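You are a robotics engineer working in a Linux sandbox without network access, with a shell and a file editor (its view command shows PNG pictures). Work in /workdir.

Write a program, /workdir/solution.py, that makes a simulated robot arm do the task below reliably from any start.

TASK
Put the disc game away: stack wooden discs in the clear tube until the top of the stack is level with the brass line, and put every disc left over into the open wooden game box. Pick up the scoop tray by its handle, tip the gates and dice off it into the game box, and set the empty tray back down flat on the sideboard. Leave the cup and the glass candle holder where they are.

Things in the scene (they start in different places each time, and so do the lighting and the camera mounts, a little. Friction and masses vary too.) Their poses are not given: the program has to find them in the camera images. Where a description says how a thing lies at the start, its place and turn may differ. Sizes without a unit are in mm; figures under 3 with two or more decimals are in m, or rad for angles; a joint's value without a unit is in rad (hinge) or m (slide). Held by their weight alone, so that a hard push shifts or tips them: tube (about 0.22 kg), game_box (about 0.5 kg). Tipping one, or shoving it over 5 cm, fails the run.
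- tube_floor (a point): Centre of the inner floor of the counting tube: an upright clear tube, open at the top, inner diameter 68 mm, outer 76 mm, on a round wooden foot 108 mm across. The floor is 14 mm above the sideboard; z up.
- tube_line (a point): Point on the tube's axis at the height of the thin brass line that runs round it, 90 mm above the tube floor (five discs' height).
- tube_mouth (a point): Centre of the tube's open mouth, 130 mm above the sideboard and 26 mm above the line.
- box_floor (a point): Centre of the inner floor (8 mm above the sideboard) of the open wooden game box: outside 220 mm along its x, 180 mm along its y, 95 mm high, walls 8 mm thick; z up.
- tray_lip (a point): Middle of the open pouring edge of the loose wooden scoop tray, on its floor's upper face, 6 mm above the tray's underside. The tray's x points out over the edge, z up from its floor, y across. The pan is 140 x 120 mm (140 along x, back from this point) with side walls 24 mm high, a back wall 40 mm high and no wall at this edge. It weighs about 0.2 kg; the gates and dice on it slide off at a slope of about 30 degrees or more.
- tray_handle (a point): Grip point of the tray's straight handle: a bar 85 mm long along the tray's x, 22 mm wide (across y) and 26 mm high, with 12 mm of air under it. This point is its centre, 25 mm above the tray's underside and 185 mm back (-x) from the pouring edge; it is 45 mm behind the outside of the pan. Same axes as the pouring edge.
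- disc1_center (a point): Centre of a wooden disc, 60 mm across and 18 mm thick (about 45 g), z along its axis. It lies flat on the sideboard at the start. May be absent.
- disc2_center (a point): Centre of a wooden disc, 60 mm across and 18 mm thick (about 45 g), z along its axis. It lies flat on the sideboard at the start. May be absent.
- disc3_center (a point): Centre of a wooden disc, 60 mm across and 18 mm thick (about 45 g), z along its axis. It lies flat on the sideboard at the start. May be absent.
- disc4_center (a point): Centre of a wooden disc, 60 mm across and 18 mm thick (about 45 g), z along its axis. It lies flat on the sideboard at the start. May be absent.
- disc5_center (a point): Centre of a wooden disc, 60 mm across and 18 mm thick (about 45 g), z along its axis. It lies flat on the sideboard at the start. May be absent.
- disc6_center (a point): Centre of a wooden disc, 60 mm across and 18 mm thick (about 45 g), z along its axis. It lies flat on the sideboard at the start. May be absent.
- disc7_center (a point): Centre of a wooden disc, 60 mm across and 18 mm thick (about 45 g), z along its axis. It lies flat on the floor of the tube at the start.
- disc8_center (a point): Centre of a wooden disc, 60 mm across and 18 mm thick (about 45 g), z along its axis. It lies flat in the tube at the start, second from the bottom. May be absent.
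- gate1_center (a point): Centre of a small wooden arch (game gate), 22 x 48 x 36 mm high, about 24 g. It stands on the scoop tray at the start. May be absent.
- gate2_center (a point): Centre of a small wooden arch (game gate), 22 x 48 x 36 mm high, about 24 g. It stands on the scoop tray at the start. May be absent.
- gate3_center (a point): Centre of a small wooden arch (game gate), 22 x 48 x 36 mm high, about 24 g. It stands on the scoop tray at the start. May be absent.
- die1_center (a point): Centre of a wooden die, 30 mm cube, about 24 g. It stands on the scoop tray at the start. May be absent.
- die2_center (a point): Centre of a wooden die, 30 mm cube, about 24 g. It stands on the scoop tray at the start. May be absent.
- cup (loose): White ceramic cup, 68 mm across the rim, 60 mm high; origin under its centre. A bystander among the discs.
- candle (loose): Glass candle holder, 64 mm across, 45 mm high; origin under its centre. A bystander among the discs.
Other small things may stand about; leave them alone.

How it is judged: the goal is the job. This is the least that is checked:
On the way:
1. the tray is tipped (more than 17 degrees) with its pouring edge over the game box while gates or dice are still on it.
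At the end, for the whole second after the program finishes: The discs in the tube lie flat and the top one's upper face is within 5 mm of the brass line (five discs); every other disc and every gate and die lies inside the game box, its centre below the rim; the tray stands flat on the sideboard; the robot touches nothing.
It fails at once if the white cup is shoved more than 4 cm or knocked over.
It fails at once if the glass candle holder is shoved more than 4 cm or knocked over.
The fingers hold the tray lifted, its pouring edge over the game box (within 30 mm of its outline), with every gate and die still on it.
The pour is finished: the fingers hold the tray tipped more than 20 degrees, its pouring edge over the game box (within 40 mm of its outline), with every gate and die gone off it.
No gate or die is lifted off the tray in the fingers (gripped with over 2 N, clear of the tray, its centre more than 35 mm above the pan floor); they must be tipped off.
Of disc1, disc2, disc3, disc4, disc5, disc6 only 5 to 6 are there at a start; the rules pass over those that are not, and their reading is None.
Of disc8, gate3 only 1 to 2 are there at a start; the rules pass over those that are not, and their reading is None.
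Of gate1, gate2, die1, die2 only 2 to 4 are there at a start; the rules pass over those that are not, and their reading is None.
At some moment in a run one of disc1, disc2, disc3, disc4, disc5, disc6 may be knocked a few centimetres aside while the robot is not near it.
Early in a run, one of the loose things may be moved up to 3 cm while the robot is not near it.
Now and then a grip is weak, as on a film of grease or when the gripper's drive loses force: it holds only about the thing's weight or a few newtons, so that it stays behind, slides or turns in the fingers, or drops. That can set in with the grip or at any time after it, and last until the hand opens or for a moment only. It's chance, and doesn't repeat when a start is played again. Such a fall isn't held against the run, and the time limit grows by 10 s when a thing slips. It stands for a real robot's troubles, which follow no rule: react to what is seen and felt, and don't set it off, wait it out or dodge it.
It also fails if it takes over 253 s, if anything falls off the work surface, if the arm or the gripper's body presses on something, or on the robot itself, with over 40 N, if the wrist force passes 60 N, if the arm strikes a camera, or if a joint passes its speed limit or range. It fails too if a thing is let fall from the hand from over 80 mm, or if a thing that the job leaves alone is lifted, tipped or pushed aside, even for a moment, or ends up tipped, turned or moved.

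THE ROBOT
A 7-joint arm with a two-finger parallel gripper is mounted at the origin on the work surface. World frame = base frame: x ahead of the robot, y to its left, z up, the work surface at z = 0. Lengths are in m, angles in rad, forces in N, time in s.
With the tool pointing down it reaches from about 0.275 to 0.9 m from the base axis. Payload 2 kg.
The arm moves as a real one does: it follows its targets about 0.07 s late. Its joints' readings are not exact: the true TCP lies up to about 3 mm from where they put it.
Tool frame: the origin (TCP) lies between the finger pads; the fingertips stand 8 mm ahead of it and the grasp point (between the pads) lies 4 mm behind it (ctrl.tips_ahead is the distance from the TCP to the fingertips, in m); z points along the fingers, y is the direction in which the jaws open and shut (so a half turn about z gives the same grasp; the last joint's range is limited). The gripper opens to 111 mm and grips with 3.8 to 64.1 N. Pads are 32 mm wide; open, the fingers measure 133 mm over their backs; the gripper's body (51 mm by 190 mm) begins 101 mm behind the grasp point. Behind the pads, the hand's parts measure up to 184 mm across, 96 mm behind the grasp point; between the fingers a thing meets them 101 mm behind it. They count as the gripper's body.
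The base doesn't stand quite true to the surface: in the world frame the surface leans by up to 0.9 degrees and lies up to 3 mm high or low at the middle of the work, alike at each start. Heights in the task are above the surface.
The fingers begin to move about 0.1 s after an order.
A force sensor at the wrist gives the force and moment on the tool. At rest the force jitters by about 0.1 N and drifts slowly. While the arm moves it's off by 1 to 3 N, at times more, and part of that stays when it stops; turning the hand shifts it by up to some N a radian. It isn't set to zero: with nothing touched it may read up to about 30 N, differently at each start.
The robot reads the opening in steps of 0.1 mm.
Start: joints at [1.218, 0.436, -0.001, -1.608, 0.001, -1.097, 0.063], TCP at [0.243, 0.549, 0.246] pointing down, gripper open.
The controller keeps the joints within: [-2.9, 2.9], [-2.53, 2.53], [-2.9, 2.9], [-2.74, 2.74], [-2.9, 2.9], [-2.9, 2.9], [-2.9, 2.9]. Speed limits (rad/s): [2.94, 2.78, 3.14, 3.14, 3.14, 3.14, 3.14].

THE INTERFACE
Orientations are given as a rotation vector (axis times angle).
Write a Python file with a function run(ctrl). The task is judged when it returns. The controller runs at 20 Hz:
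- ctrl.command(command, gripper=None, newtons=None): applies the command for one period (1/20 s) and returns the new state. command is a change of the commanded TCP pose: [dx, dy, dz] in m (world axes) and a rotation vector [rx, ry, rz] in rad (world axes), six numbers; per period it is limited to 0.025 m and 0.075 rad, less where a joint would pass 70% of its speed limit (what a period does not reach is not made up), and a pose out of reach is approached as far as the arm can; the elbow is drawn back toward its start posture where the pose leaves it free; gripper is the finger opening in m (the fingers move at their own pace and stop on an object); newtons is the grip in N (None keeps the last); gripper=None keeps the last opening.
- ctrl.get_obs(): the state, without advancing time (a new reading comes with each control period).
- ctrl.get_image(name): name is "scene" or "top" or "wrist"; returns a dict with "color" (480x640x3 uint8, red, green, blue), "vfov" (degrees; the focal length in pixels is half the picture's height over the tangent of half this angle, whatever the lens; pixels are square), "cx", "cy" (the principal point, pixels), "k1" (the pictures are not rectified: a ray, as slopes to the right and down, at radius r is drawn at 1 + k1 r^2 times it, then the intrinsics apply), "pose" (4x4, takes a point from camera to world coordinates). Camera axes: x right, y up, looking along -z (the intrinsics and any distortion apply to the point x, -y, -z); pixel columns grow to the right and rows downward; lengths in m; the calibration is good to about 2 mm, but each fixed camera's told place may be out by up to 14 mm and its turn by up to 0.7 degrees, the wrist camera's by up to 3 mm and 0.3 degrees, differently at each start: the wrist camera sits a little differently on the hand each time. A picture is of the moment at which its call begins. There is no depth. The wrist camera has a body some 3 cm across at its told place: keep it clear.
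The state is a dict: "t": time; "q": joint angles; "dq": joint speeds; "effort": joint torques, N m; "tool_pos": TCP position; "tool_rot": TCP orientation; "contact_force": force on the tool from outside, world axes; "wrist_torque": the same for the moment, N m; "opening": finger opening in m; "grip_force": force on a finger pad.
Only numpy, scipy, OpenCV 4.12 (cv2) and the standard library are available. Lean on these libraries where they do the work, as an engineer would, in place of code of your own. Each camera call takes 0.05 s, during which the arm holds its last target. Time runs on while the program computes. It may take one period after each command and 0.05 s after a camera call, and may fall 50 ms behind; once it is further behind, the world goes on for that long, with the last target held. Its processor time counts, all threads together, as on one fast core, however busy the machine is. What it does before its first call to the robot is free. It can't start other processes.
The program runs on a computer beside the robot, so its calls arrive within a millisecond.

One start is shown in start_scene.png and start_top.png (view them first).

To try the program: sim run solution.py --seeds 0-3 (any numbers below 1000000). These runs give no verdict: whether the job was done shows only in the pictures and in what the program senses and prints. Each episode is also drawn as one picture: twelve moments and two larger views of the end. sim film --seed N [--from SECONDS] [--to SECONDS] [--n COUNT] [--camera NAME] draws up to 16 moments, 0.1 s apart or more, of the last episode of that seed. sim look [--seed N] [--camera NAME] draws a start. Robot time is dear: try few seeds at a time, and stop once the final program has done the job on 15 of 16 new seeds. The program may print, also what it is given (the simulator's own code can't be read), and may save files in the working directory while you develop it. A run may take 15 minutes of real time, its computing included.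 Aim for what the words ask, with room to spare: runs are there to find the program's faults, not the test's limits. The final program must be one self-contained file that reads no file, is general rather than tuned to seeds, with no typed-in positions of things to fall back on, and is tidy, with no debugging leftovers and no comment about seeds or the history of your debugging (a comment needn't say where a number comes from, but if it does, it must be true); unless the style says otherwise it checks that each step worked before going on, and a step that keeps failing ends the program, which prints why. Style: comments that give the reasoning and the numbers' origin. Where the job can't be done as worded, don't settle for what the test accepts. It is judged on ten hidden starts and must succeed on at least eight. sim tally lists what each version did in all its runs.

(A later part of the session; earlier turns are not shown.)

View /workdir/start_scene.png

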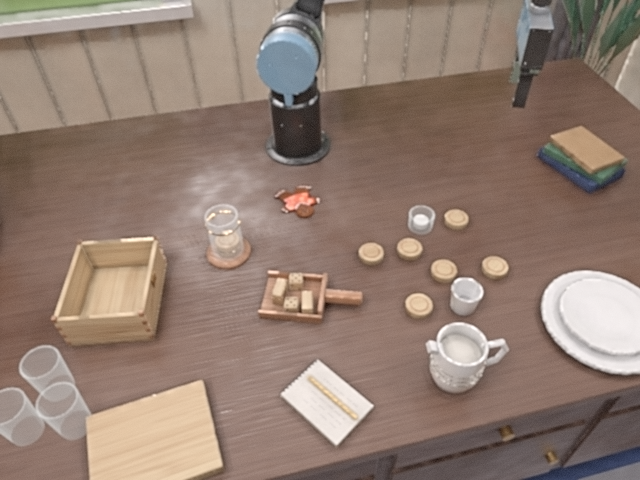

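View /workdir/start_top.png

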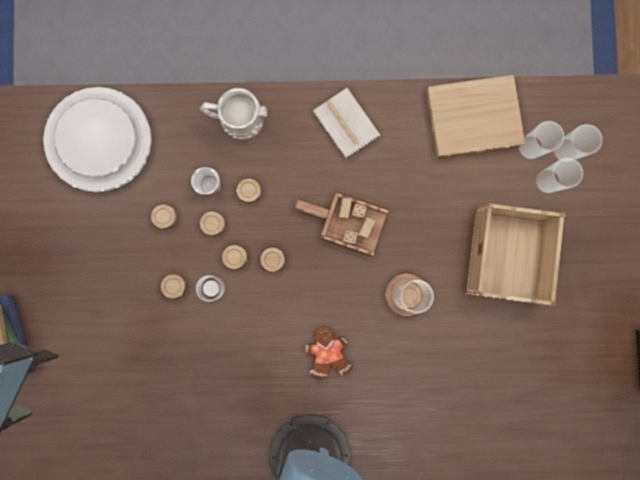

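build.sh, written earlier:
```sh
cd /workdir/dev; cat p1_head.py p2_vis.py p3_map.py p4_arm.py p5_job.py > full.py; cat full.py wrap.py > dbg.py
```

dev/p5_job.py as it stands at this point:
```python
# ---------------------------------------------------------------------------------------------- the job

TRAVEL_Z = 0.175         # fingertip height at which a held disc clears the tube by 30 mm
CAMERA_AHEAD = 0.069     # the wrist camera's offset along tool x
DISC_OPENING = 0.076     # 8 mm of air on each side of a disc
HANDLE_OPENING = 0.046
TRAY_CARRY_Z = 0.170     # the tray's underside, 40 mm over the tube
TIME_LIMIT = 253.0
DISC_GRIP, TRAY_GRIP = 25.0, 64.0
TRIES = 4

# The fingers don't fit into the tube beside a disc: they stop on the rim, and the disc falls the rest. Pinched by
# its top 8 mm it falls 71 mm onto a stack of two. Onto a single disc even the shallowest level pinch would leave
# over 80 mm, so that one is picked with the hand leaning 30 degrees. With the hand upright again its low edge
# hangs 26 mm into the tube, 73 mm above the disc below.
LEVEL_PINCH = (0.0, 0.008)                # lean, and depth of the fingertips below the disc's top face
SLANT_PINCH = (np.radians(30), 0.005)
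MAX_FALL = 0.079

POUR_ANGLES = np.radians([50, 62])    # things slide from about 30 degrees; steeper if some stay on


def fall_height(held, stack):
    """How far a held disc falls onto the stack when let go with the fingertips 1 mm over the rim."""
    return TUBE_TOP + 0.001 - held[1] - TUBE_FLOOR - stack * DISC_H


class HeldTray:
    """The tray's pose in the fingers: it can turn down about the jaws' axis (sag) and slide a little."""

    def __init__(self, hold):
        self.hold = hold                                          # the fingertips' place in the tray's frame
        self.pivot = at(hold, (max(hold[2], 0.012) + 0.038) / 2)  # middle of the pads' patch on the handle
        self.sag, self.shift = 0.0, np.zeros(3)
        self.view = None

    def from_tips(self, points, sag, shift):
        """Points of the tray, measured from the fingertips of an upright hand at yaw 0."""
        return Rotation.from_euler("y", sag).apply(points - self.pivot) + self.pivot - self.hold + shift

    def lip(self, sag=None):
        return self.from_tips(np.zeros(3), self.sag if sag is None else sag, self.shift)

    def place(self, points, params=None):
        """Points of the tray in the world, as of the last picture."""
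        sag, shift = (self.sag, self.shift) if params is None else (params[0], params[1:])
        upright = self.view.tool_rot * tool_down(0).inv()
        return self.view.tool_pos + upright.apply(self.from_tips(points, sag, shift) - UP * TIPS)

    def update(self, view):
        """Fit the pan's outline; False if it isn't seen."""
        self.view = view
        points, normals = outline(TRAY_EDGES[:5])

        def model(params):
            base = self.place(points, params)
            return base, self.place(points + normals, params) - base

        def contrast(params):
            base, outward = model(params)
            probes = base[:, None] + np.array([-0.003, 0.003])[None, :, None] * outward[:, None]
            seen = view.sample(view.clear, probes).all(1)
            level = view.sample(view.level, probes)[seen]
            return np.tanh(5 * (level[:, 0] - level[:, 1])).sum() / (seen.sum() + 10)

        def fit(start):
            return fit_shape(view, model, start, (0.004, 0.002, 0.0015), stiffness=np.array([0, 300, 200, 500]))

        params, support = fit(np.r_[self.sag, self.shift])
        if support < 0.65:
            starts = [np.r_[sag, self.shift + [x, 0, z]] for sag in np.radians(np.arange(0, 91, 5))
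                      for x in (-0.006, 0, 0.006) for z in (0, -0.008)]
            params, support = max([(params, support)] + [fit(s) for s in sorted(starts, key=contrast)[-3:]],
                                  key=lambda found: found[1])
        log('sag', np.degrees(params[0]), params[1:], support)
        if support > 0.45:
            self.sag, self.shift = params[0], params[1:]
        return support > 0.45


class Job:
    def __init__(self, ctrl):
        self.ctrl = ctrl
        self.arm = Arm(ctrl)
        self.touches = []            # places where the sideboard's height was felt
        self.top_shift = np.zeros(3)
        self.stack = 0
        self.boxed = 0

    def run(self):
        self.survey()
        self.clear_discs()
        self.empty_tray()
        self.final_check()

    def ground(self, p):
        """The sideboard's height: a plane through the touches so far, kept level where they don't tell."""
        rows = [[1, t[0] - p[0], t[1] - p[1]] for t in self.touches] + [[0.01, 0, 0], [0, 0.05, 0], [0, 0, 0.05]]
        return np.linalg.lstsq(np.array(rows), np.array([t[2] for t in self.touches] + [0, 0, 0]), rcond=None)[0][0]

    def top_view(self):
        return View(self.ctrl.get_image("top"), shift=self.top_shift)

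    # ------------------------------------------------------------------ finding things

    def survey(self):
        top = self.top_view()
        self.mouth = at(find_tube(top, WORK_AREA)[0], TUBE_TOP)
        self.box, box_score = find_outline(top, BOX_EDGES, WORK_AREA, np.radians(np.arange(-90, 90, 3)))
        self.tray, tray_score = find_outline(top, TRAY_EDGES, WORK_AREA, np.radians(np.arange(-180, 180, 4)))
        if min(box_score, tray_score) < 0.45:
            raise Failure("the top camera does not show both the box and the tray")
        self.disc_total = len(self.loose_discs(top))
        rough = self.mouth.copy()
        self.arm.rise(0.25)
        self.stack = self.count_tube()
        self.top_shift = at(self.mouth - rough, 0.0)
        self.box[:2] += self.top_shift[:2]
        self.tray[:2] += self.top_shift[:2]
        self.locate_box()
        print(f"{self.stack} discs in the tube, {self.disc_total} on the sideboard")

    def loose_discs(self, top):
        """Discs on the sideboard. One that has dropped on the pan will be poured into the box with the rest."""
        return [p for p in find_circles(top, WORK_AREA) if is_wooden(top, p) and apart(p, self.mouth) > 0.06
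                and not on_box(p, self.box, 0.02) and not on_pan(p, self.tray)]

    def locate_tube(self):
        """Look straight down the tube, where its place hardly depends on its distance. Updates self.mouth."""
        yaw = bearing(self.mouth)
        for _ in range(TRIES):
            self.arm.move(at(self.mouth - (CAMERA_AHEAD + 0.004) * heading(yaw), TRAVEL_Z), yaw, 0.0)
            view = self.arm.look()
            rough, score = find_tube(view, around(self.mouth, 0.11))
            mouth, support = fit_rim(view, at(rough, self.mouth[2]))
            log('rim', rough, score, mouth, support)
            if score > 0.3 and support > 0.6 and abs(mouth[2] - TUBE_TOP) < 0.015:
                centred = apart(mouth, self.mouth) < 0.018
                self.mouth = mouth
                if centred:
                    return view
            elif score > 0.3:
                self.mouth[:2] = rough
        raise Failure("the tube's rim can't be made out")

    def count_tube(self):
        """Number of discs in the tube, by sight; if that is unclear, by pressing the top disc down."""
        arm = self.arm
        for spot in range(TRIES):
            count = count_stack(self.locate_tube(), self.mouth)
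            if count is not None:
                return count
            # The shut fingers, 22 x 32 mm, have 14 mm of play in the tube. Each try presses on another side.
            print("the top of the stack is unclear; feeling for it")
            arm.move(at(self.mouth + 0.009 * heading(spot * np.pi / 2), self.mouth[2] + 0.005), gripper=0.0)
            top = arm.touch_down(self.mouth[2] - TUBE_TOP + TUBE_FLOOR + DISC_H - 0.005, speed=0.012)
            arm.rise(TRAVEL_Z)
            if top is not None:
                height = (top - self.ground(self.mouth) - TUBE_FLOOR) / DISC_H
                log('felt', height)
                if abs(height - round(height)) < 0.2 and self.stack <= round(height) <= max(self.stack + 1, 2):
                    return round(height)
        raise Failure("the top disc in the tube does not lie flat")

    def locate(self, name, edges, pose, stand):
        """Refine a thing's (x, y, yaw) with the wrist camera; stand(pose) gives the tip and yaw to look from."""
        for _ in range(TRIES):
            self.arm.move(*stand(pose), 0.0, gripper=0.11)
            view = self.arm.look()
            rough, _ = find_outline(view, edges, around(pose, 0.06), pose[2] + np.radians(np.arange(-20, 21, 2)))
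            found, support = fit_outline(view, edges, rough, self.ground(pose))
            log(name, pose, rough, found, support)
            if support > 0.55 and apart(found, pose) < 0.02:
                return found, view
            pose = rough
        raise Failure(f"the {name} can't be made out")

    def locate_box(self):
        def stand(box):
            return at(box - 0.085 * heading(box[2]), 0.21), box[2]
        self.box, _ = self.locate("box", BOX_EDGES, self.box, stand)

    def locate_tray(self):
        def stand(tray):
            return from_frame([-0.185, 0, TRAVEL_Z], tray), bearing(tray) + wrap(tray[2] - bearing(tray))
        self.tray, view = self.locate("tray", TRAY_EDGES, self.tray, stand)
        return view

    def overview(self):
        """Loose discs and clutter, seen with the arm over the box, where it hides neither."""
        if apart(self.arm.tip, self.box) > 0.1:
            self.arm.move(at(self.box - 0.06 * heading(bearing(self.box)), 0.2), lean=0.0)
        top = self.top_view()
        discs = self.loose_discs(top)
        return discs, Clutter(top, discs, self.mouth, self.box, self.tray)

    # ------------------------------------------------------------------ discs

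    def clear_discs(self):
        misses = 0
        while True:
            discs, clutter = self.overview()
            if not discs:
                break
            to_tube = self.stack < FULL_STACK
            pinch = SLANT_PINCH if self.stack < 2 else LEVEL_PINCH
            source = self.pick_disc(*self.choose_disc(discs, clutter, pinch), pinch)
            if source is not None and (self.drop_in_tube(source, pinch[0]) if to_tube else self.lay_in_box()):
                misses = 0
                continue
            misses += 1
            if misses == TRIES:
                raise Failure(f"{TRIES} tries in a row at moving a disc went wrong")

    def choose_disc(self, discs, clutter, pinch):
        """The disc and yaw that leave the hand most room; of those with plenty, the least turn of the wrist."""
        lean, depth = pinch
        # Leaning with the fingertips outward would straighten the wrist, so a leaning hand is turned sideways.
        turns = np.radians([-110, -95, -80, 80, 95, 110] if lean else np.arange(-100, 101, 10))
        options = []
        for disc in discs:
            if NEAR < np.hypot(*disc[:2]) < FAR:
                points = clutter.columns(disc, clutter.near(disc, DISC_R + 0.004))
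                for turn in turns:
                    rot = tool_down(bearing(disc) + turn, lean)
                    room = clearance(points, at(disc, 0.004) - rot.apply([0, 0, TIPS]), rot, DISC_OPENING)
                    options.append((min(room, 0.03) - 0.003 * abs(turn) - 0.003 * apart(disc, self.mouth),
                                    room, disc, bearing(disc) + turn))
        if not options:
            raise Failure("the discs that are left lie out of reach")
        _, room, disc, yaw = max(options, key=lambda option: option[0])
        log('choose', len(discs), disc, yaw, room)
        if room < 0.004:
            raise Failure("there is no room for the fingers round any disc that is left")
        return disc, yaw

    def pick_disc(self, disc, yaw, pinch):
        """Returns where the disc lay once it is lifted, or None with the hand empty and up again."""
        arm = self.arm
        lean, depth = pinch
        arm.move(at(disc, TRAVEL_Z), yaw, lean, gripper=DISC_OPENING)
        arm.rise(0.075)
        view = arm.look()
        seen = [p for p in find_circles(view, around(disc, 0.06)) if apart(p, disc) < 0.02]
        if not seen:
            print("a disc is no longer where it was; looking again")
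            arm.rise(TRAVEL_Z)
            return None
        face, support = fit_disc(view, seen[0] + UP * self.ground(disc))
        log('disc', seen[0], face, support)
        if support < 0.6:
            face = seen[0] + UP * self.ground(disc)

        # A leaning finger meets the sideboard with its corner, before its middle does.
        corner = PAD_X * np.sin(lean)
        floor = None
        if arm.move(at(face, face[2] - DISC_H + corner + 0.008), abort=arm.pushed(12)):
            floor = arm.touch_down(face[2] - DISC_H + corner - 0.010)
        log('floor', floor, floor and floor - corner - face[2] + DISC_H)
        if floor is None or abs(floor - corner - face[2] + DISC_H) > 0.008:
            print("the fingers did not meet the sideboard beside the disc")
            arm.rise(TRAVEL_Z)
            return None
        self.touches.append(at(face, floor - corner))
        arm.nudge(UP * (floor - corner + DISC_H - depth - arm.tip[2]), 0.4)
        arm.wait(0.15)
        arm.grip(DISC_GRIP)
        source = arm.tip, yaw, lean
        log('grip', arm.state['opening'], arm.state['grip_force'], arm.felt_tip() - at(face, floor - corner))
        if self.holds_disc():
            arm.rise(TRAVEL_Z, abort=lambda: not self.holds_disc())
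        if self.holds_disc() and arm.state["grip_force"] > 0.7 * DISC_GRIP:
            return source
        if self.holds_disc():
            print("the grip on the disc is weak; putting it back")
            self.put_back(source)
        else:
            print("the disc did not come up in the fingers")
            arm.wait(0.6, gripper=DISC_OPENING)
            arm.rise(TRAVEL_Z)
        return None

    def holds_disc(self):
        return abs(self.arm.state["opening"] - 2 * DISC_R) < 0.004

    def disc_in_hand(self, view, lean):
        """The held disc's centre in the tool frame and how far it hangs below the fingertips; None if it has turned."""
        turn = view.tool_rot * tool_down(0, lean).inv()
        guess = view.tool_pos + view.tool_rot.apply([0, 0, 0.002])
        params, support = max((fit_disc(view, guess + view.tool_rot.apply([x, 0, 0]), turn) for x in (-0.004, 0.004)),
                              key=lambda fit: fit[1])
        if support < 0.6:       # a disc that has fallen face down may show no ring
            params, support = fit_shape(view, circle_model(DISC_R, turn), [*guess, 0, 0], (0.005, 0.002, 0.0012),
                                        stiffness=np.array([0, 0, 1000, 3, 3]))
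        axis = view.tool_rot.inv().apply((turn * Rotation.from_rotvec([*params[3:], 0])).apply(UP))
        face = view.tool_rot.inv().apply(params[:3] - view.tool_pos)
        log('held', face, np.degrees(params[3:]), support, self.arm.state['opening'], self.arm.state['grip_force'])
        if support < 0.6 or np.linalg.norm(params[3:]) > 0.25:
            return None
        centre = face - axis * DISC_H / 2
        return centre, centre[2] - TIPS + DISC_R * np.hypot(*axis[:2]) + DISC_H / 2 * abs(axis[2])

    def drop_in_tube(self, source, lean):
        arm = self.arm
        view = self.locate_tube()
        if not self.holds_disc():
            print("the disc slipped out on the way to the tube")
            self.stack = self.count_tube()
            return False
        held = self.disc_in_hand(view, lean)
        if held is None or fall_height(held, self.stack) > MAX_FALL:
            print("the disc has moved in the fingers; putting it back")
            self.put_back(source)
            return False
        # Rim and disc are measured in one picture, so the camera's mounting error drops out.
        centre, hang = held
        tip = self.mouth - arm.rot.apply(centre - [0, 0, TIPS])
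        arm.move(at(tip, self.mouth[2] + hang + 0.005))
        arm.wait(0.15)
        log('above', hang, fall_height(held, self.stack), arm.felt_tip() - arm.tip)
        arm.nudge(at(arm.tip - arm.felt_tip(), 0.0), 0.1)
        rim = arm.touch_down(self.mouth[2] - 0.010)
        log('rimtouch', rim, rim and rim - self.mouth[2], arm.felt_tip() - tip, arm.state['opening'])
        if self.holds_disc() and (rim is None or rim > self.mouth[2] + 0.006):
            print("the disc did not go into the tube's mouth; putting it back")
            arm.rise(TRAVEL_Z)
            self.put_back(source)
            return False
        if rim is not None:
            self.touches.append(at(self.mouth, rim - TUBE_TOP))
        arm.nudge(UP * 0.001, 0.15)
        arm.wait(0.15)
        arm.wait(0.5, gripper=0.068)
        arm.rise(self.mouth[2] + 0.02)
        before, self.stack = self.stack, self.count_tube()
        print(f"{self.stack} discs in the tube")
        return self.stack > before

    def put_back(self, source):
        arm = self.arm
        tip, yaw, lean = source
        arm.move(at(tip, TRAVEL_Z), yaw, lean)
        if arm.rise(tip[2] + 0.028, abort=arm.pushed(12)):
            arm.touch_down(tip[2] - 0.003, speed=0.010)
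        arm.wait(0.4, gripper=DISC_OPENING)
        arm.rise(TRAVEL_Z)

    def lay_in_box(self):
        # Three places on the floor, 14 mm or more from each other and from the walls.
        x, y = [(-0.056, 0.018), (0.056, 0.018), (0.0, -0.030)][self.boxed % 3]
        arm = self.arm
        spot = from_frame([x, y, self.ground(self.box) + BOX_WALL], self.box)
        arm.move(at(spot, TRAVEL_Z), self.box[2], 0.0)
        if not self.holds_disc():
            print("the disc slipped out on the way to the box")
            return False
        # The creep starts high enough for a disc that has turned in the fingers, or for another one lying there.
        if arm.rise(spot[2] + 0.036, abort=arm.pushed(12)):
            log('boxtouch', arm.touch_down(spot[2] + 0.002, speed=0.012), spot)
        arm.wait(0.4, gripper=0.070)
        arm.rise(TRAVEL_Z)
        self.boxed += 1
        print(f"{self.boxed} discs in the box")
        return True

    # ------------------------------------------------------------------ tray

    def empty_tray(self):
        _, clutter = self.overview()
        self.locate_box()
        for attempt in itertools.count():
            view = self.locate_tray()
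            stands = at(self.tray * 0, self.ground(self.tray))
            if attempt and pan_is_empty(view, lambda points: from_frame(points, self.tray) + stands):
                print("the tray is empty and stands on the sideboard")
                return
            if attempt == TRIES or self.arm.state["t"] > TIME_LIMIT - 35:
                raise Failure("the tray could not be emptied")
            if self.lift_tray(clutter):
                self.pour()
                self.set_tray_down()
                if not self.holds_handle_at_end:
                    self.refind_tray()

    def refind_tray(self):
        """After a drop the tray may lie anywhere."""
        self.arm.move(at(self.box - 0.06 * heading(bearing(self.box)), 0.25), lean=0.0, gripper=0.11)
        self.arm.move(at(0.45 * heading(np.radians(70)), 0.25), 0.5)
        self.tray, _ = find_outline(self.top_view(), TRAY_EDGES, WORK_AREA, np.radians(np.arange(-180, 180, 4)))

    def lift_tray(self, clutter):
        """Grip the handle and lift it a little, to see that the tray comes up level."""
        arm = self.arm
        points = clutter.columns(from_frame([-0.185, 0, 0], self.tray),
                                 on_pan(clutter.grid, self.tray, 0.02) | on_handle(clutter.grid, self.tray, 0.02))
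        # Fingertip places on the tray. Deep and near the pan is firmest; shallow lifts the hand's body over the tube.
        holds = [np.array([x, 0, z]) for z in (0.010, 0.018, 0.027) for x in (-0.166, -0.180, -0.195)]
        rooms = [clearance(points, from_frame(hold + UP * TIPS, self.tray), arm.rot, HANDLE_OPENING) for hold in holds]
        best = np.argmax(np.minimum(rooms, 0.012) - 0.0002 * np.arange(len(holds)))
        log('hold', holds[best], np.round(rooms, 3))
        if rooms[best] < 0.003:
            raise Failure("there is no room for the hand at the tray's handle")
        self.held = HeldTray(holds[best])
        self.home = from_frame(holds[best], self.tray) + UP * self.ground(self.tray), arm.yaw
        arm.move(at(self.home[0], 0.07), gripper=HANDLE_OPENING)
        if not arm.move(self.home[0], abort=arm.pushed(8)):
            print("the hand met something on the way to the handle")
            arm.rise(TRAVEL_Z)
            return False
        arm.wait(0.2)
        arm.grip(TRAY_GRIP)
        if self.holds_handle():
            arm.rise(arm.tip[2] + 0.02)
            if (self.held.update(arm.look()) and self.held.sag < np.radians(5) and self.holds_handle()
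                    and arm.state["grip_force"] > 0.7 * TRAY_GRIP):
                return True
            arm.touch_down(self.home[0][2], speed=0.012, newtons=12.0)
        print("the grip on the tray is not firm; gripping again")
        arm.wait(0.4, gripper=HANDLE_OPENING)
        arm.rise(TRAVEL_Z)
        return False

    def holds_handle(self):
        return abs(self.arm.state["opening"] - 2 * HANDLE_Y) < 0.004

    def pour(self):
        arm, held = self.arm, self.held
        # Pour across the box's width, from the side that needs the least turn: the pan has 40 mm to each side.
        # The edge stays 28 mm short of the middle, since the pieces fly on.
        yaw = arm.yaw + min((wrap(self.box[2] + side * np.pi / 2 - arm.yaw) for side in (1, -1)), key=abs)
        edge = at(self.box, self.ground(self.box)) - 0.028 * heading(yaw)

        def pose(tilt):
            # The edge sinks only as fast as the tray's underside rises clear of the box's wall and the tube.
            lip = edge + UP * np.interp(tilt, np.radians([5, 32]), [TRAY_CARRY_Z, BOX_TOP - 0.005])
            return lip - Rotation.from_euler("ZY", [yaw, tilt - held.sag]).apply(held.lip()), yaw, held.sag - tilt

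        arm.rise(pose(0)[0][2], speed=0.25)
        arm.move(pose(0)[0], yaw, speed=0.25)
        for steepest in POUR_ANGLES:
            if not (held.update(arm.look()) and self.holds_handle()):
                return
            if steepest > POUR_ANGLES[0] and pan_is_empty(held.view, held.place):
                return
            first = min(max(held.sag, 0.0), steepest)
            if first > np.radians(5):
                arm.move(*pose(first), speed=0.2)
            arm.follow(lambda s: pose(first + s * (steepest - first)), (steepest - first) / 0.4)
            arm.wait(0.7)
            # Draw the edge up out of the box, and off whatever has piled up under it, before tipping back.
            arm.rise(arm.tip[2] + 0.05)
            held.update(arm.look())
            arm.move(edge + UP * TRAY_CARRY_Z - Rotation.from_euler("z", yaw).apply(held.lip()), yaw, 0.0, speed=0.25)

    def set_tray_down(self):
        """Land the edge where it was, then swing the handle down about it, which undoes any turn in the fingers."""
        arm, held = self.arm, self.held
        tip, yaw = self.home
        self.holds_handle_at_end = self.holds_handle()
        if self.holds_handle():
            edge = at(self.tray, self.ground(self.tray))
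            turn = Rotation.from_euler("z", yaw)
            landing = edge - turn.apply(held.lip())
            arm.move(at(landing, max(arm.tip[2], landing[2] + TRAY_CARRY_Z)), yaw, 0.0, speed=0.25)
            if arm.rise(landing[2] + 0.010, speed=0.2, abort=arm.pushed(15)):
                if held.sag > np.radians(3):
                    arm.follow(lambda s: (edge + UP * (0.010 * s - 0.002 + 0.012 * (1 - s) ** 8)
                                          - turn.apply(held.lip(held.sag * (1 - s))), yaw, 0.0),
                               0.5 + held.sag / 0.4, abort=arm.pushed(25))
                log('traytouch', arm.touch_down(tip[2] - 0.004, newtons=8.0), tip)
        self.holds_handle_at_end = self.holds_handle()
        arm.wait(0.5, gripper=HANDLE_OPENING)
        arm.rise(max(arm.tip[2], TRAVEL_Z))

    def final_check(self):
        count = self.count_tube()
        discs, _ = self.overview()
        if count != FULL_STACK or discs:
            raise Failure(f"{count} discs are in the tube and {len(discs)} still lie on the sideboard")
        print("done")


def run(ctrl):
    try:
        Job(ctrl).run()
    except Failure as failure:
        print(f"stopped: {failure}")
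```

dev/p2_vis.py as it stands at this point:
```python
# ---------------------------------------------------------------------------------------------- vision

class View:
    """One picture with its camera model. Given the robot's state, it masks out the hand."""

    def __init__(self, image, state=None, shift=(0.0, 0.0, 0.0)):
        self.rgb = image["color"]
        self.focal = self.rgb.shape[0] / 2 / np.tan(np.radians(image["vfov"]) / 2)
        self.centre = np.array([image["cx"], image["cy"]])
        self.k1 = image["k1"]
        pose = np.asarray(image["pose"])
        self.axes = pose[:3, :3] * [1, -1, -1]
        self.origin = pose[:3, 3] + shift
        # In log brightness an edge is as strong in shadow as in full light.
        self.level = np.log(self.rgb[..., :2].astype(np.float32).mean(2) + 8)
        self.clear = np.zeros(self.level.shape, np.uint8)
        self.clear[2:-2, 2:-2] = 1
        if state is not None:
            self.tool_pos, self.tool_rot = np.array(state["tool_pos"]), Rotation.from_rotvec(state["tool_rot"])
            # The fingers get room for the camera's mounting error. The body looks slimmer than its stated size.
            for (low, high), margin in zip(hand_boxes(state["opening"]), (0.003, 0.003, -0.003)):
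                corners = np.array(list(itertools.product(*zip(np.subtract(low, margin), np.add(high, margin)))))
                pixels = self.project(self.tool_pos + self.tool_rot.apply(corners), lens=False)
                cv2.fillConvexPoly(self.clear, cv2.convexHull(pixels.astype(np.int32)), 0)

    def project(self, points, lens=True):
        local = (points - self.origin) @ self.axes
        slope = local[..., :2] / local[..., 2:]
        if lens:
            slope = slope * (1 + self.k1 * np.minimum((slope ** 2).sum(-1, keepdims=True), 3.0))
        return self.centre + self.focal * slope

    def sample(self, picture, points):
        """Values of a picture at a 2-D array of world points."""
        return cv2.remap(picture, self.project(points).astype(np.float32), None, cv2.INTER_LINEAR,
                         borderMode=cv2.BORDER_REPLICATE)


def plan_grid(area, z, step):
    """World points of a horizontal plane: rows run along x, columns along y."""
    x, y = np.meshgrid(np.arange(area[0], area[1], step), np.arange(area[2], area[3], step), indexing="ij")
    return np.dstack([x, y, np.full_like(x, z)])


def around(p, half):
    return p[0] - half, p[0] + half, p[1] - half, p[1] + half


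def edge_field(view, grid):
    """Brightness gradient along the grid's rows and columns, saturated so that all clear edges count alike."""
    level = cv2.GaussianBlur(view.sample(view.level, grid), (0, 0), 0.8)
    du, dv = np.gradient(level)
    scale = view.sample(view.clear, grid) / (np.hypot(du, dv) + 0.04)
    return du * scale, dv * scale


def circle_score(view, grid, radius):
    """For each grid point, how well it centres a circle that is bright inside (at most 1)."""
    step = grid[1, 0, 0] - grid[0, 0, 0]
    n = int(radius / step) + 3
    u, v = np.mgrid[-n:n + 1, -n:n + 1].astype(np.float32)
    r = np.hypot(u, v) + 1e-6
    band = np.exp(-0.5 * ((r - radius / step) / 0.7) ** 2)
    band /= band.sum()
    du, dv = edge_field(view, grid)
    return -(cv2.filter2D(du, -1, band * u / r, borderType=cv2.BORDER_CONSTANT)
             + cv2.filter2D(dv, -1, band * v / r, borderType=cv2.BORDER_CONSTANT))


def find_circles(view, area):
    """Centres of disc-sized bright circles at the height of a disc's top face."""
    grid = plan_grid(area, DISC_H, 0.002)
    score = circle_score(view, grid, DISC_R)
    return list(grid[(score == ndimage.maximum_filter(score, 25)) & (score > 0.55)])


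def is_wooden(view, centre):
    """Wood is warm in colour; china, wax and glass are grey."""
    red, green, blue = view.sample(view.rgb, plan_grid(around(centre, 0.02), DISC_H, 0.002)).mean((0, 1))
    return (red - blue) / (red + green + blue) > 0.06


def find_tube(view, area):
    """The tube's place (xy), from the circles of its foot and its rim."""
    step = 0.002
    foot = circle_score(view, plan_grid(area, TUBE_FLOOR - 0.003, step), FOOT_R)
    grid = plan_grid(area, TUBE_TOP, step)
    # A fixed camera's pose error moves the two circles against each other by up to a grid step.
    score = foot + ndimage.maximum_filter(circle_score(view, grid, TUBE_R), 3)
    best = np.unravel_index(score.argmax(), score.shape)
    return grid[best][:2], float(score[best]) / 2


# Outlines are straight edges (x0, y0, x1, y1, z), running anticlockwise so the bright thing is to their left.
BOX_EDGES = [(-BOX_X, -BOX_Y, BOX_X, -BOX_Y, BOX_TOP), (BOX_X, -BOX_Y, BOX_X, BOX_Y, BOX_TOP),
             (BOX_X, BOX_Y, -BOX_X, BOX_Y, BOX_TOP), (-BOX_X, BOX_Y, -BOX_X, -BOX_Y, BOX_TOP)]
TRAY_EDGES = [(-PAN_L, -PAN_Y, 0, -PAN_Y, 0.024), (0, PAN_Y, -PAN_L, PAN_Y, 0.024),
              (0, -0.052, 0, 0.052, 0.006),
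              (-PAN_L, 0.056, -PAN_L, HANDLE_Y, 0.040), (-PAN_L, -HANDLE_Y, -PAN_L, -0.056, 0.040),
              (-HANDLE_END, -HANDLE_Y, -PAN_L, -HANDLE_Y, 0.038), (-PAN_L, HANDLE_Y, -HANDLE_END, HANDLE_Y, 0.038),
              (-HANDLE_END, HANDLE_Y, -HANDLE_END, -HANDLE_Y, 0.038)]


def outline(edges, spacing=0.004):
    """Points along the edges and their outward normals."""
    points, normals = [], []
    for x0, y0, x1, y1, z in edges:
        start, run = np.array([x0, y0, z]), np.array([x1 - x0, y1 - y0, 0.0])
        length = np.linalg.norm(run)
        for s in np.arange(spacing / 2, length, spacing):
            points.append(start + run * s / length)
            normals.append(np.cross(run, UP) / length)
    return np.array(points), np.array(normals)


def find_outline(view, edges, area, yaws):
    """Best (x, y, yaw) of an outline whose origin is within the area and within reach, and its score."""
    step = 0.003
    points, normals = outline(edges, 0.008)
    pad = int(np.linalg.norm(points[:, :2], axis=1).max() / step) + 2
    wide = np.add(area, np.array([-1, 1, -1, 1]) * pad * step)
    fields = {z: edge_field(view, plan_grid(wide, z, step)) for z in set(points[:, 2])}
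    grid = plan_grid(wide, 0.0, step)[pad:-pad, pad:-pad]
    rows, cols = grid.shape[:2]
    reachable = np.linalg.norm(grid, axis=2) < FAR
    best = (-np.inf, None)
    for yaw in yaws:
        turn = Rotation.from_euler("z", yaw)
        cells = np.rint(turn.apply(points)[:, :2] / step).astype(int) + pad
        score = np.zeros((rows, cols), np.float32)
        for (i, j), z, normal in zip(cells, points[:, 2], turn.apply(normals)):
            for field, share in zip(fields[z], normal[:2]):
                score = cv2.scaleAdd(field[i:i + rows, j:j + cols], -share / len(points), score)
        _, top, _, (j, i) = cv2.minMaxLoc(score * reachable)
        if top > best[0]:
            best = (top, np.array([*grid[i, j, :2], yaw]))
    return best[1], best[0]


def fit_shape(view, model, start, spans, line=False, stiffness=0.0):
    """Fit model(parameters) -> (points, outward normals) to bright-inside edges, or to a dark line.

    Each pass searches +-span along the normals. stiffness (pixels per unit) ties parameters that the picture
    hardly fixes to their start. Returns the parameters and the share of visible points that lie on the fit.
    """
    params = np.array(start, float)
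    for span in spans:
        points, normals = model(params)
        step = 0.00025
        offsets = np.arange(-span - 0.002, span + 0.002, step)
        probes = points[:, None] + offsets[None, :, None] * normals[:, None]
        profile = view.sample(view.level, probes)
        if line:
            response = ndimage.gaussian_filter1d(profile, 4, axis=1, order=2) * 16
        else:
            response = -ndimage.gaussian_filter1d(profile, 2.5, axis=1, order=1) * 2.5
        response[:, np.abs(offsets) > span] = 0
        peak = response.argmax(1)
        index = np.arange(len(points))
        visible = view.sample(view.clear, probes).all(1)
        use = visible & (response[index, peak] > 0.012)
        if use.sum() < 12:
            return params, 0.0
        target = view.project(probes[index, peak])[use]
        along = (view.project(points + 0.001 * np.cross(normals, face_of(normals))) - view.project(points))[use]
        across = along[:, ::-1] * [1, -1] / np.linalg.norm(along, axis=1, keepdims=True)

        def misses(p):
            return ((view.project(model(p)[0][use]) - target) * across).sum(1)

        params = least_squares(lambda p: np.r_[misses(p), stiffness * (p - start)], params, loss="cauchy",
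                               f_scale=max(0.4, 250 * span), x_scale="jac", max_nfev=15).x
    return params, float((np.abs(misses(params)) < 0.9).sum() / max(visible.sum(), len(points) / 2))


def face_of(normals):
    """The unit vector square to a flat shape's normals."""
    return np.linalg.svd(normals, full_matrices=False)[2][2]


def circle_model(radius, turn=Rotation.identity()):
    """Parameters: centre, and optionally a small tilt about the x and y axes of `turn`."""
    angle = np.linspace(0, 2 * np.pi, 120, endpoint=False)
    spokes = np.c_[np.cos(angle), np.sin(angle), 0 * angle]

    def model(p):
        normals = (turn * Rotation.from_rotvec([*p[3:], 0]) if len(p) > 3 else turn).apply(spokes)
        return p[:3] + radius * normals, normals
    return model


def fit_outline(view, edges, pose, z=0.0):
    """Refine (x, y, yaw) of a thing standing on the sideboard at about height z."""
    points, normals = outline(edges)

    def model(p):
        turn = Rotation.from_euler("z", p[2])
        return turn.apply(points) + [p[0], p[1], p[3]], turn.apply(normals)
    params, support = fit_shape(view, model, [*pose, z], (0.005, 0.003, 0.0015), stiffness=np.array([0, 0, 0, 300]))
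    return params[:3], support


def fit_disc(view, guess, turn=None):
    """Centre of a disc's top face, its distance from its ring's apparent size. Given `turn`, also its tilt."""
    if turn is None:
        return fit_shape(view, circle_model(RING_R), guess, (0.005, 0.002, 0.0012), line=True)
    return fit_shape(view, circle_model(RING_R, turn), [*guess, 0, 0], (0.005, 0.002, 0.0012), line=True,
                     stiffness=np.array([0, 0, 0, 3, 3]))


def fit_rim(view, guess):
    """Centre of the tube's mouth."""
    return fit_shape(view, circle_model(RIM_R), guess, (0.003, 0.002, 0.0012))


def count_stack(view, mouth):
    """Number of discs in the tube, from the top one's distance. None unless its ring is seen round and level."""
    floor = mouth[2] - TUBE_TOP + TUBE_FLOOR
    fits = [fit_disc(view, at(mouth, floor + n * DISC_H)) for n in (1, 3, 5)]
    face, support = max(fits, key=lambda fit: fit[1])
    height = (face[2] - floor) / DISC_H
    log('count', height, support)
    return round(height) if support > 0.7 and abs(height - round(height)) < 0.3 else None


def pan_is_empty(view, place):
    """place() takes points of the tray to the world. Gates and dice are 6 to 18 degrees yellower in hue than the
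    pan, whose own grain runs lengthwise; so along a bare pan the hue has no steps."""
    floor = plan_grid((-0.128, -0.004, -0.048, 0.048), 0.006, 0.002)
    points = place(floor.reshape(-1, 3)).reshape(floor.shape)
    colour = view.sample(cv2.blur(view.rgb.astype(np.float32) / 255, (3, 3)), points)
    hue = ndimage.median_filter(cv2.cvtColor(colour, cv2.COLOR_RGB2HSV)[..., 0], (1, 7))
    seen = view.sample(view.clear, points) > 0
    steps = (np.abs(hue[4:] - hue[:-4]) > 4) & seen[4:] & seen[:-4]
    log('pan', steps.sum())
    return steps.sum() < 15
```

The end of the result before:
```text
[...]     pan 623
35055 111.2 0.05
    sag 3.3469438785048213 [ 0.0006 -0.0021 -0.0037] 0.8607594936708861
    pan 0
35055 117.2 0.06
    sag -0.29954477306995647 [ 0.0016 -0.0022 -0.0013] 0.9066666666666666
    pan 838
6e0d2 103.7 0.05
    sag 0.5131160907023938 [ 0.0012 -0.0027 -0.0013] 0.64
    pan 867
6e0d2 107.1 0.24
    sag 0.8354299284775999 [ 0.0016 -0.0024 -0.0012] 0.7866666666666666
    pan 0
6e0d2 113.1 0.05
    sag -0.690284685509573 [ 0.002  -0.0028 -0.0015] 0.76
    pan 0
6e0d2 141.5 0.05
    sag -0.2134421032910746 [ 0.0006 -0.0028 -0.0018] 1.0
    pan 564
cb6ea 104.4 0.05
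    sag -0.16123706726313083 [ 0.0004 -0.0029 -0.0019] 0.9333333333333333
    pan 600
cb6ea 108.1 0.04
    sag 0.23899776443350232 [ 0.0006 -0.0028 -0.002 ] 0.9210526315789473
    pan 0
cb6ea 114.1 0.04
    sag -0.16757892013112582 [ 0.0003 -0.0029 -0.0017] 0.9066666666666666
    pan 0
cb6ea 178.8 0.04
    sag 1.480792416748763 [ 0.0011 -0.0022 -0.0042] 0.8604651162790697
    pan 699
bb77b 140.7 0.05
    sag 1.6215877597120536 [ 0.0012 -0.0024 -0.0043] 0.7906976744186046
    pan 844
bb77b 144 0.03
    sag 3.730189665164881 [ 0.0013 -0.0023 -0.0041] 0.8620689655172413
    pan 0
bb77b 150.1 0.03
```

```bash
cd /workdir/dev; cat > ed.py <<'E'
def sub(f,a,b):
    s=open(f).read(); assert a in s,(f,a); open(f,'w').write(s.replace(a,b))
def between(f,a,b,new):
    s=open(f).read(); i=s.index(a); j=s.index(b,i); open(f,'w').write(s[:i]+new+s[j:])
H,V,M,A,J='p1_head.py','p2_vis.py','p3_map.py','p4_arm.py','p5_job.py'
E
python3 - <<'E'
from ed import *
between(J,"    def set_tray_down","def run(ctrl)",'''    def set_tray_down(self):
        """Land the edge where it was. False if the tray was lost from the fingers before that."""
        arm, held = self.arm, self.held
        tip, yaw = self.home
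        turn = Rotation.from_euler("z", yaw)
        landing = at(self.tray, self.ground(self.tray)) - turn.apply(held.lip())
        if self.holds_handle():
            arm.move(at(landing, max(arm.tip[2], landing[2] + TRAY_CARRY_Z)), yaw, 0.0, speed=0.25)
            # A tray that turned on the way hangs lower than reckoned.
            held.update(arm.look())
            landing = at(self.tray, self.ground(self.tray)) - turn.apply(held.lip())
        if self.holds_handle() and arm.move(landing + UP * 0.010, speed=0.2, abort=arm.pushed(15)):
            log('traytouch', arm.touch_down(landing[2] - 0.005), landing)
            if held.sag > np.radians(2):
                # Swinging the handle down about the edge turns the tray level in the fingers.
                edge = arm.tip + turn.apply(held.lip())
                arm.follow(lambda s: (edge + UP * 0.006 * s - turn.apply(held.lip(held.sag * (1 - s))), yaw, 0.0),
                           0.5 + held.sag / 0.4, abort=arm.pushed(25))
                log('traytouch2', arm.touch_down(tip[2] - 0.004, newtons=8.0), tip)
        kept = self.holds_handle()
        arm.wait(0.5, gripper=HANDLE_OPENING)
        arm.rise(max(arm.tip[2], TRAVEL_Z))
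        return kept

    def final_check(self):
        count = self.count_tube()
        discs, _ = self.overview()
        if count != FULL_STACK or discs:
            raise Failure(f"{count} discs are in the tube and {len(discs)} still lie on the sideboard")
        grid = plan_grid(WORK_AREA, DISC_H, 0.002)
        new = pale_wood(self.top_view(), grid) & ~ndimage.binary_dilation(pale_wood(self.first_top, grid), iterations=12)
        new &= ~on_box(grid, self.box, 0.04) & (np.linalg.norm(grid[..., :2] - self.mouth[:2], axis=2) > 0.07)
        log('stray', new.sum())
        if new.sum() * 0.002 ** 2 > 0.0003:
            raise Failure(f"a piece seems to lie outside the box, near {np.median(grid[new], axis=0)[:2].round(2)}")
        print("done")


''')
sub(J,'''                self.set_tray_down()
                if not self.holds_handle_at_end:
                    self.refind_tray()
''','''                if not self.set_tray_down():
                    self.refind_tray()
''')
between(J,"    def refind_tray","    def lift_tray",'''    def refind_tray(self):
        """After a drop the tray may lie anywhere; from its start pose the arm hides none of the work."""
        print("the tray slipped out of the fingers; looking for it")
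        self.arm.rise(self.start[0][2] + 0.03)
        self.arm.move(*self.start)
        self.tray, score = find_outline(self.top_view(), TRAY_EDGES, WORK_AREA, np.radians(np.arange(-180, 180, 4)))
        if score < 0.45 or on_box(self.tray, self.box):
            raise Failure("the dropped tray does not lie flat on the sideboard")

''')
sub(J,"        self.touches = [] ","        self.start = self.arm.tip, self.arm.yaw, 0.0\n        self.touches = [] ")
sub(J,"        top = self.top_view()\n        self.mouth =","        top = self.first_top = self.top_view()\n        self.mouth =")
sub(J,"        self.box[:2] += self.top_shift[:2]\n","        top.origin += self.top_shift\n        self.box[:2] += self.top_shift[:2]\n")
sub(V,"def find_tube",'''def pale_wood(view, grid):
    """Where the grid shows the yellowish wood of the pieces (hue 29 to 45 degrees; the sideboard's is under 21)."""
    hsv = cv2.cvtColor(view.sample(view.rgb, grid).astype(np.float32) / 255, cv2.COLOR_RGB2HSV)
    return ndimage.binary_opening(cv2.inRange(hsv, (28, 0.17, 0.55), (50, 0.6, 1.0)) > 0, iterations=2)


def find_tube''')
E
sh build.sh; cd ..; time sim run dev/dbg.py --seeds 4,7,10,11 > dev/out.txt; grep -v -E '\] (rim|disc|floor|box) ' dev/out.txt
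```

```text
seed 4: ran (131.3 s, 4.95 s of it while the program computed)
  peaks (forces smoothed over 0.04 s; joint_speed as a share of its limit): {'wrist_N': 22.56, 'joint_speed': 0.6}
  printed:
      [5.2] count 0.9167 1.0
    1 discs in the tube, 5 on the sideboard
      [7.5] choose 5 [0.69  0.104 0.018] -1.2467 0.0568
      [14.5] grip 0.059 24.9977 [0.     0.     0.0129]
      [17.9] held [0.0012 0.0012 0.0069] [-5.6047  3.5402] 0.7917 0.059 24.9965
      [19.1] above 0.0306 0.0684 [-0.0003 -0.0007 -0.0005]
      [24.2] rimtouch 0.1318 0.0034 [ 0.0004  0.0006 -0.0031] 0.059
      [26.9] count 1.9595 1.0
    2 discs in the tube
      [28.6] choose 4 [0.554 0.152 0.018] 0.2678 0.0424
      [35.8] grip 0.059 25.0087 [0.0004 0.0001 0.0107]
      [38.5] held [0.     0.0012 0.002 ] [-0.5111  0.4705] 0.9917 0.059 24.9992
      [39.7] above 0.0124 0.0686 [ 0.0001  0.0001 -0.0003]
      [42.2] rimtouch 0.1318 0.0035 [-0.     -0.0002  0.0005] 0.059
      [44.9] count 3.0794 1.0
    3 discs in the tube
      [46.6] choose 3 [0.624 0.228 0.018] 0.3503 0.0559
      [53.7] grip 0.059 25.0042 [0.0003 0.0001 0.0108]
      [56.7] held [0.     0.0014 0.0044] [0.1009 0.7318] 0.9167 0.059 24.9999
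      [57.9] above 0.0148 0.0482 [ 0.0002  0.0001 -0.0003]
      [60.7] rimtouch 0.1318 0.0034 [-0.0001 -0.0003 -0.002 ] 0.059
      [63.4] count 3.9627 1.0
    4 discs in the tube
      [65.2] choose 2 [0.548 0.342 0.018] 0.5579 0.0555
      [72.6] grip 0.059 25.0042 [0.0004 0.0002 0.0108]
      [75.8] held [0.0007 0.0011 0.0033] [-1.0045  3.7233] 0.875 0.059 24.9996
      [77.0] above 0.0152 0.0298 [ 0.0003  0.0003 -0.0003]
      [79.9] rimtouch 0.1318 0.0035 [-0.0002 -0.0004 -0.0008] 0.059
      [82.6] count 5.005 0.9833
    5 discs in the tube
      [84.4] choose 1 [0.458 0.274 0.018] 0.3646 0.0294
      [91.3] grip 0.059 25.0093 [0.0004 0.0003 0.0107]
      [98.7] boxtouch 0.0244 [ 0.3805 -0.3623  0.0141]
    1 discs in the box
      [104.0] tray [ 0.6172 -0.2016 -1.1868] [ 0.6202 -0.2016 -1.1519] [ 0.6188 -0.2021 -1.1723] 0.9281
      [104.0] hold [-0.166  0.     0.01 ] [0.035 0.021 0.006 0.035 0.021 0.006 0.035 0.021 0.008]
      [107.6] sag -0.7087 [ 0.0013 -0.0009 -0.006 ] 0.8158
      [110.7] sag -1.0161 [ 0.0015 -0.0011 -0.0061] 0.7895
      [115.4] sag 0.304 [ 0.0013 -0.0016 -0.0047] 0.6104
      [117.2] sag 0.41 [ 0.0015 -0.0012 -0.0047] 0.987
      [117.2] pan 0
      [119.0] sag 0.5435 [ 0.0015 -0.0013 -0.0045] 0.9351
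      [123.0] traytouch 0.0144 [ 0.5573 -0.0465  0.0188]
      [125.7] tray [ 0.6188 -0.2021 -1.1723] [ 0.6218 -0.2021 -1.1723] [ 0.6194 -0.2006 -1.1844] 0.9461
      [125.7] pan 0
    the tray is empty and stands on the sideboard
      [127.7] count 4.9958 0.9917
      [129.5] stray 77
    stopped: a piece seems to lie outside the box, near [0.25 0.74]
    LOG 039b1
seed 7: ran (152.49 s, 5.24 s of it while the program computed)
  peaks (forces smoothed over 0.04 s; joint_speed as a share of its limit): {'wrist_N': 18.36, 'joint_speed': 0.7}
  printed:
      [5.6] count 1.0056 1.0
    1 discs in the tube, 6 on the sideboard
      [7.5] choose 6 [0.498 0.028 0.018] -1.3401 0.0776
      [15.6] grip 0.0589 24.9977 [-0.0002 -0.0001  0.0127]
      [19.5] held [0.0031 0.0003 0.0033] [-2.686   0.2883] 0.9 0.0589 24.9976
      [20.8] above 0.026 0.073 [ 0.0005  0.0001 -0.0006]
      [25.6] rimtouch 0.1341 0.0003 [-0.0002 -0.0003 -0.0029] 0.0588
      [28.4] count 1.9251 1.0
    2 discs in the tube
      [29.9] choose 5 [0.606 0.23  0.018] 0.3627 0.0572
      [37.4] grip 0.059 25.0072 [0.0007 0.     0.0106]
      [40.8] held [-0.0001  0.0005  0.0006] [0.8516 0.0635] 0.9083 0.059 24.9991
      [41.9] above 0.0111 0.0699 [ 0.0007 -0.     -0.0005]
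      [44.7] rimtouch 0.134 0.0001 [-0.0004 -0.0003 -0.0015] 0.059
      [47.4] count 2.9686 1.0
    3 discs in the tube
      [48.9] choose 4 [0.46  0.308 0.018] 0.59 0.0557
      [56.7] grip 0.0592 25.0055 [0.0007 0.0001 0.0105]
      [60.1] held [-0.0005  0.0005  0.0013] [1.0889 1.6088] 0.85 0.0592 24.9993
      [61.3] above 0.0123 0.0507 [ 0.0008 -0.0001 -0.0004]
      [64.2] rimtouch 0.134 0.0002 [-0.0005 -0.0002 -0.0021] 0.059
      [66.9] count 3.9923 1.0
    4 discs in the tube
      [68.4] choose 3 [0.472 0.172 0.018] -0.1741 0.0339
      [75.7] grip 0.0592 25.0108 [0.0007 0.     0.0104]
      [78.8] held [ 0.0006  0.0005 -0.0011] [ 2.0418 -0.9845] 0.9083 0.0592 24.9984
      [80.0] above 0.01 0.035 [ 0.0007  0.     -0.0005]
      [82.6] rimtouch 0.134 0.0001 [-0.0004 -0.0003  0.0002] 0.059
      [85.3] count 4.9964 1.0
    5 discs in the tube
      [86.8] choose 2 [0.404 0.188 0.018] 0.4355 1.0
      [93.9] grip 0.0592 25.0082 [0.0007 0.0001 0.0103]
      [101.2] boxtouch 0.0245 [ 0.4015 -0.4065  0.0146]
    1 discs in the box
      [102.7] choose 1 [0.474 0.438 0.018] -0.1267 0.0339
      [110.9] grip 0.059 25.0074 [0.0005 0.0001 0.0105]
      [118.9] boxtouch 0.0244 [ 0.5131 -0.3966  0.0143]
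    2 discs in the box
      [124.7] tray [ 0.6072 -0.2712 -1.4661] [ 0.6132 -0.2742 -1.4312] [ 0.612  -0.2719 -1.432 ] 0.9222
      [124.7] hold [-0.166  0.     0.01 ] [0.061 0.063 0.067 0.061 0.063 0.067 0.061 0.063 0.067]
      [128.3] sag 0.1063 [ 0.0014 -0.0005 -0.0017] 0.9595
      [131.4] sag -0.1572 [ 0.0013 -0.0005 -0.0022] 0.9459
      [136.1] sag 80.1555 [ 0.0015  0.     -0.0009] 0.5254
      [137.9] sag 0.2187 [ 0.0013 -0.0005 -0.0021] 0.8919
      [137.9] pan 0
      [140.3] sag 0.3997 [ 0.0013 -0.0007 -0.0022] 0.8378
      [144.7] traytouch 0.0145 [ 0.5952 -0.1056  0.017 ]
      [147.4] tray [ 0.612  -0.2719 -1.432 ] [ 0.612  -0.2719 -1.4669] [ 0.6125 -0.2706 -1.4653] 0.9341
      [147.4] pan 0
    the tray is empty and stands on the sideboard
      [149.3] count 4.9937 1.0
      [150.8] stray 77
    stopped: a piece seems to lie outside the box, near [0.23 0.74]
    LOG 368af
seed 10: ran (152.48 s, 5.18 s of it while the program computed)
  peaks (forces smoothed over 0.04 s; joint_speed as a share of its limit): {'wrist_N': 15.64, 'joint_speed': 0.7}
  printed:
      [4.9] count 0.9679 1.0
    1 discs in the tube, 6 on the sideboard
      [7.5] choose 6 [0.476 0.36  0.018] -0.7487 0.0388
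      [15.4] grip 0.0587 24.9978 [0.0001 0.0003 0.0136]
      [19.4] held [ 0.0013 -0.0009  0.0065] [-0.7766 -2.9845] 0.8333 0.0587 24.9969
      [20.5] above 0.0281 0.0709 [ 0.0002 -0.0003 -0.0006]
      [25.4] rimtouch 0.1316 0.0022 [ 0.0001  0.0001 -0.0043] 0.0587
      [28.1] count 1.9966 1.0
    2 discs in the tube
      [30.2] choose 5 [0.682 0.006 0.018] 0.0088 0.0694
      [37.0] grip 0.0592 25.001 [ 0.0005 -0.0001  0.0103]
      [40.0] held [ 0.0005 -0.0009  0.001 ] [-0.1785  1.1411] 0.8083 0.0592 24.9985
      [41.1] above 0.0117 0.0693 [ 0.0002 -0.     -0.0007]
      [43.7] rimtouch 0.1316 0.0021 [ 0.     -0.0002  0.    ] 0.0592
      [46.4] count 2.969 1.0
    3 discs in the tube
      [48.4] choose 4 [0.58  0.232 0.018] 0.3805 0.0377
      [55.8] grip 0.0592 25.0067 [ 0.0005 -0.      0.0105]
      [58.7] held [ 0.     -0.001   0.0025] [-0.1602  1.5071] 0.9167 0.0592 24.9992
      [59.8] above 0.0133 0.0497 [ 0.0004  0.0001 -0.0006]
      [62.6] rimtouch 0.1316 0.0021 [-0.0001 -0.0004 -0.0014] 0.059
      [65.3] count 3.9571 1.0
    4 discs in the tube
      [67.4] choose 3 [0.606 0.35  0.018] 0.5238 0.0304
      [75.0] grip 0.0592 25.0027 [0.0005 0.     0.0106]
      [78.2] held [-0.0001 -0.0009  0.0037] [-0.3856  1.4665] 0.8833 0.0592 24.9993
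      [79.4] above 0.0145 0.0305 [ 0.0004  0.0002 -0.0005]
      [82.3] rimtouch 0.1316 0.0021 [-0.0002 -0.0004 -0.0026] 0.059
      [85.0] count 4.9248 1.0
    5 discs in the tube
      [87.1] choose 2 [0.448 0.168 0.018] 1.406 0.0332
      [94.6] grip 0.0592 25.0061 [0.0006 0.     0.0104]
      [102.0] boxtouch 0.0248 [ 0.476  -0.4355  0.0155]
    1 discs in the box
      [103.5] choose 1 [0.482 0.254 0.018] 0.3105 0.0344
      [111.0] grip 0.0592 25.0096 [0.0006 0.0001 0.0105]
      [118.7] boxtouch 0.0244 [ 0.588  -0.4392  0.0155]
    2 discs in the box
      [124.7] tray [ 0.533  -0.2552 -1.8151] [ 0.536  -0.2582 -1.8151] [ 0.5359 -0.2569 -1.8267] 0.9461
      [124.7] hold [-0.166  0.     0.01 ] [0.042 0.031 0.02  0.042 0.031 0.02  0.042 0.032 0.021]
      [128.2] sag -0.3427 [ 0.0011  0.0005 -0.0054] 0.9605
      [131.2] sag 0.3834 [ 0.001   0.0005 -0.0047] 0.9211
      [135.9] sag 0.4147 [ 0.0009  0.0004 -0.0052] 0.6842
      [137.7] sag 0.8458 [ 0.001   0.0007 -0.0049] 0.9079
      [137.7] pan 0
      [139.3] sag 0.3219 [ 0.0011  0.0007 -0.0054] 0.9737
      [143.4] traytouch 0.0165 [ 0.5757 -0.0947  0.0212]
      [146.2] tray [ 0.5359 -0.2569 -1.8267] [ 0.5359 -0.2569 -1.8267] [ 0.537  -0.2561 -1.8156] 0.9341
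      [146.2] pan 0
    the tray is empty and stands on the sideboard
      [148.8] count 4.9203 1.0
      [150.8] stray 0
    done
    LOG c2859
seed 11: ran (151.02 s, 5.33 s of it while the program computed)
  peaks (forces smoothed over 0.04 s; joint_speed as a share of its limit): {'wrist_N': 17.02, 'joint_speed': 0.7}
  printed:
      [5.2] count 0.9435 1.0
    1 discs in the tube, 5 on the sideboard
      [7.0] choose 5 [0.658 0.174 0.018] -1.1377 0.0373
      [14.1] grip 0.0587 18.6725 [0.     0.     0.0129]
    the disc did not come up in the fingers
      [18.1] choose 5 [0.658 0.166 0.018] -1.1491 0.0366
      [24.8] grip 0.0586 24.9978 [0.0002 0.0002 0.0136]
      [28.0] held [0.0016 0.0022 0.0061] [-3.0524 -2.6232] 0.8174 0.0586 24.9977
      [29.2] above 0.028 0.071 [ 0.0005  0.0005 -0.0005]
      [34.0] rimtouch 0.1325 0.0025 [ 0.0002 -0.0002 -0.0037] 0.0586
      [36.7] count 1.9751 1.0
    2 discs in the tube
      [38.3] choose 4 [0.592 0.074 0.018] 0.1244 0.0357
      [44.8] grip 0.059 25.0071 [0.001  0.0005 0.0107]
      [47.7] held [-0.0012  0.0023  0.0036] [-1.6518 -0.649 ] 0.9167 0.059 24.9986
      [48.8] above 0.0145 0.0665 [ 0.0008  0.0004 -0.0003]
      [51.8] rimtouch 0.1326 0.0023 [-0.0001 -0.0001 -0.0024] 0.059
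      [54.5] count 3.0128 1.0
    3 discs in the tube
      [56.0] choose 3 [0.536 0.176 0.018] -0.0318 0.0355
      [62.9] grip 0.059 25.0103 [0.001  0.0005 0.0107]
      [65.8] held [0.0002 0.0023 0.0011] [-0.4037  1.4642] 0.8684 0.059 24.9987
      [67.0] above 0.0119 0.0511 [ 0.0008  0.0005 -0.0003]
      [69.5] rimtouch 0.1325 0.0026 [-0.0001 -0.0002  0.0004] 0.059
      [72.2] count 4.0479 1.0
    4 discs in the tube
      [73.8] choose 2 [0.622 0.358 0.018] 1.3949 0.0346
      [81.3] grip 0.059 25.0075 [0.001  0.0006 0.0109]
      [84.8] held [-0.0006  0.0024  0.0022] [0.8596 1.7804] 0.9298 0.059 24.9987
      [86.0] above 0.0132 0.0318 [ 0.0011  0.0005 -0.0002]
      [88.7] rimtouch 0.1325 0.0025 [-0.0004 -0.0003 -0.0006] 0.059
      [91.4] count 5.0466 1.0
    5 discs in the tube
      [93.0] choose 1 [0.634 0.276 0.018] 0.4106 0.1173
      [100.1] grip 0.0592 18.7089 [0.0009 0.0005 0.0107]
    the disc did not come up in the fingers
      [104.5] choose 1 [0.636 0.274 0.018] 0.4068 0.1164
      [111.5] grip 0.059 25.0015 [0.001  0.0005 0.0107]
      [118.6] boxtouch 0.0235 [ 0.4667 -0.2943  0.0116]
    1 discs in the box
      [123.9] tray [ 0.6921 -0.1405 -1.4661] [ 0.6921 -0.1375 -1.4661] [ 0.6914 -0.138  -1.4729] 0.9341
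      [123.9] hold [-0.166  0.     0.01 ] [0.081 0.076 0.074 0.087 0.083 0.081 0.094 0.09  0.088]
      [127.5] sag -0.1374 [ 0.0018 -0.0025 -0.0027] 0.9067
      [130.7] sag -0.1996 [ 0.0018 -0.0027 -0.0026] 0.6892
      [135.4] sag -6.6352 [ 0.0021 -0.0055 -0.0129] 0.3919
      [137.3] sag 0.3576 [ 0.002  -0.0029 -0.0029] 0.88
      [137.3] pan 0
      [139.1] sag 0.6343 [ 0.002  -0.0029 -0.0025] 0.7867
      [142.9] traytouch 0.0121 [0.6767 0.0291 0.0146]
      [145.6] tray [ 0.6914 -0.138  -1.4729] [ 0.6914 -0.138  -1.4729] [ 0.691  -0.1365 -1.4706] 0.9401
      [145.6] pan 0
    the tray is empty and stands on the sideboard
      [147.7] count 5.0655 1.0
      [149.3] stray 57
    done
    LOG f3820
seed 4 drawn, picture: /workdir/pics/film_27_4.png
seed 7 drawn, picture: /workdir/pics/film_27_7.png
seed 10 drawn, picture: /workdir/pics/film_27_10.png
seed 11 drawn, picture: /workdir/pics/film_27_11.png
4 run

real	3m49.424s
user	0m0.022s
sys	0m0.017s
```

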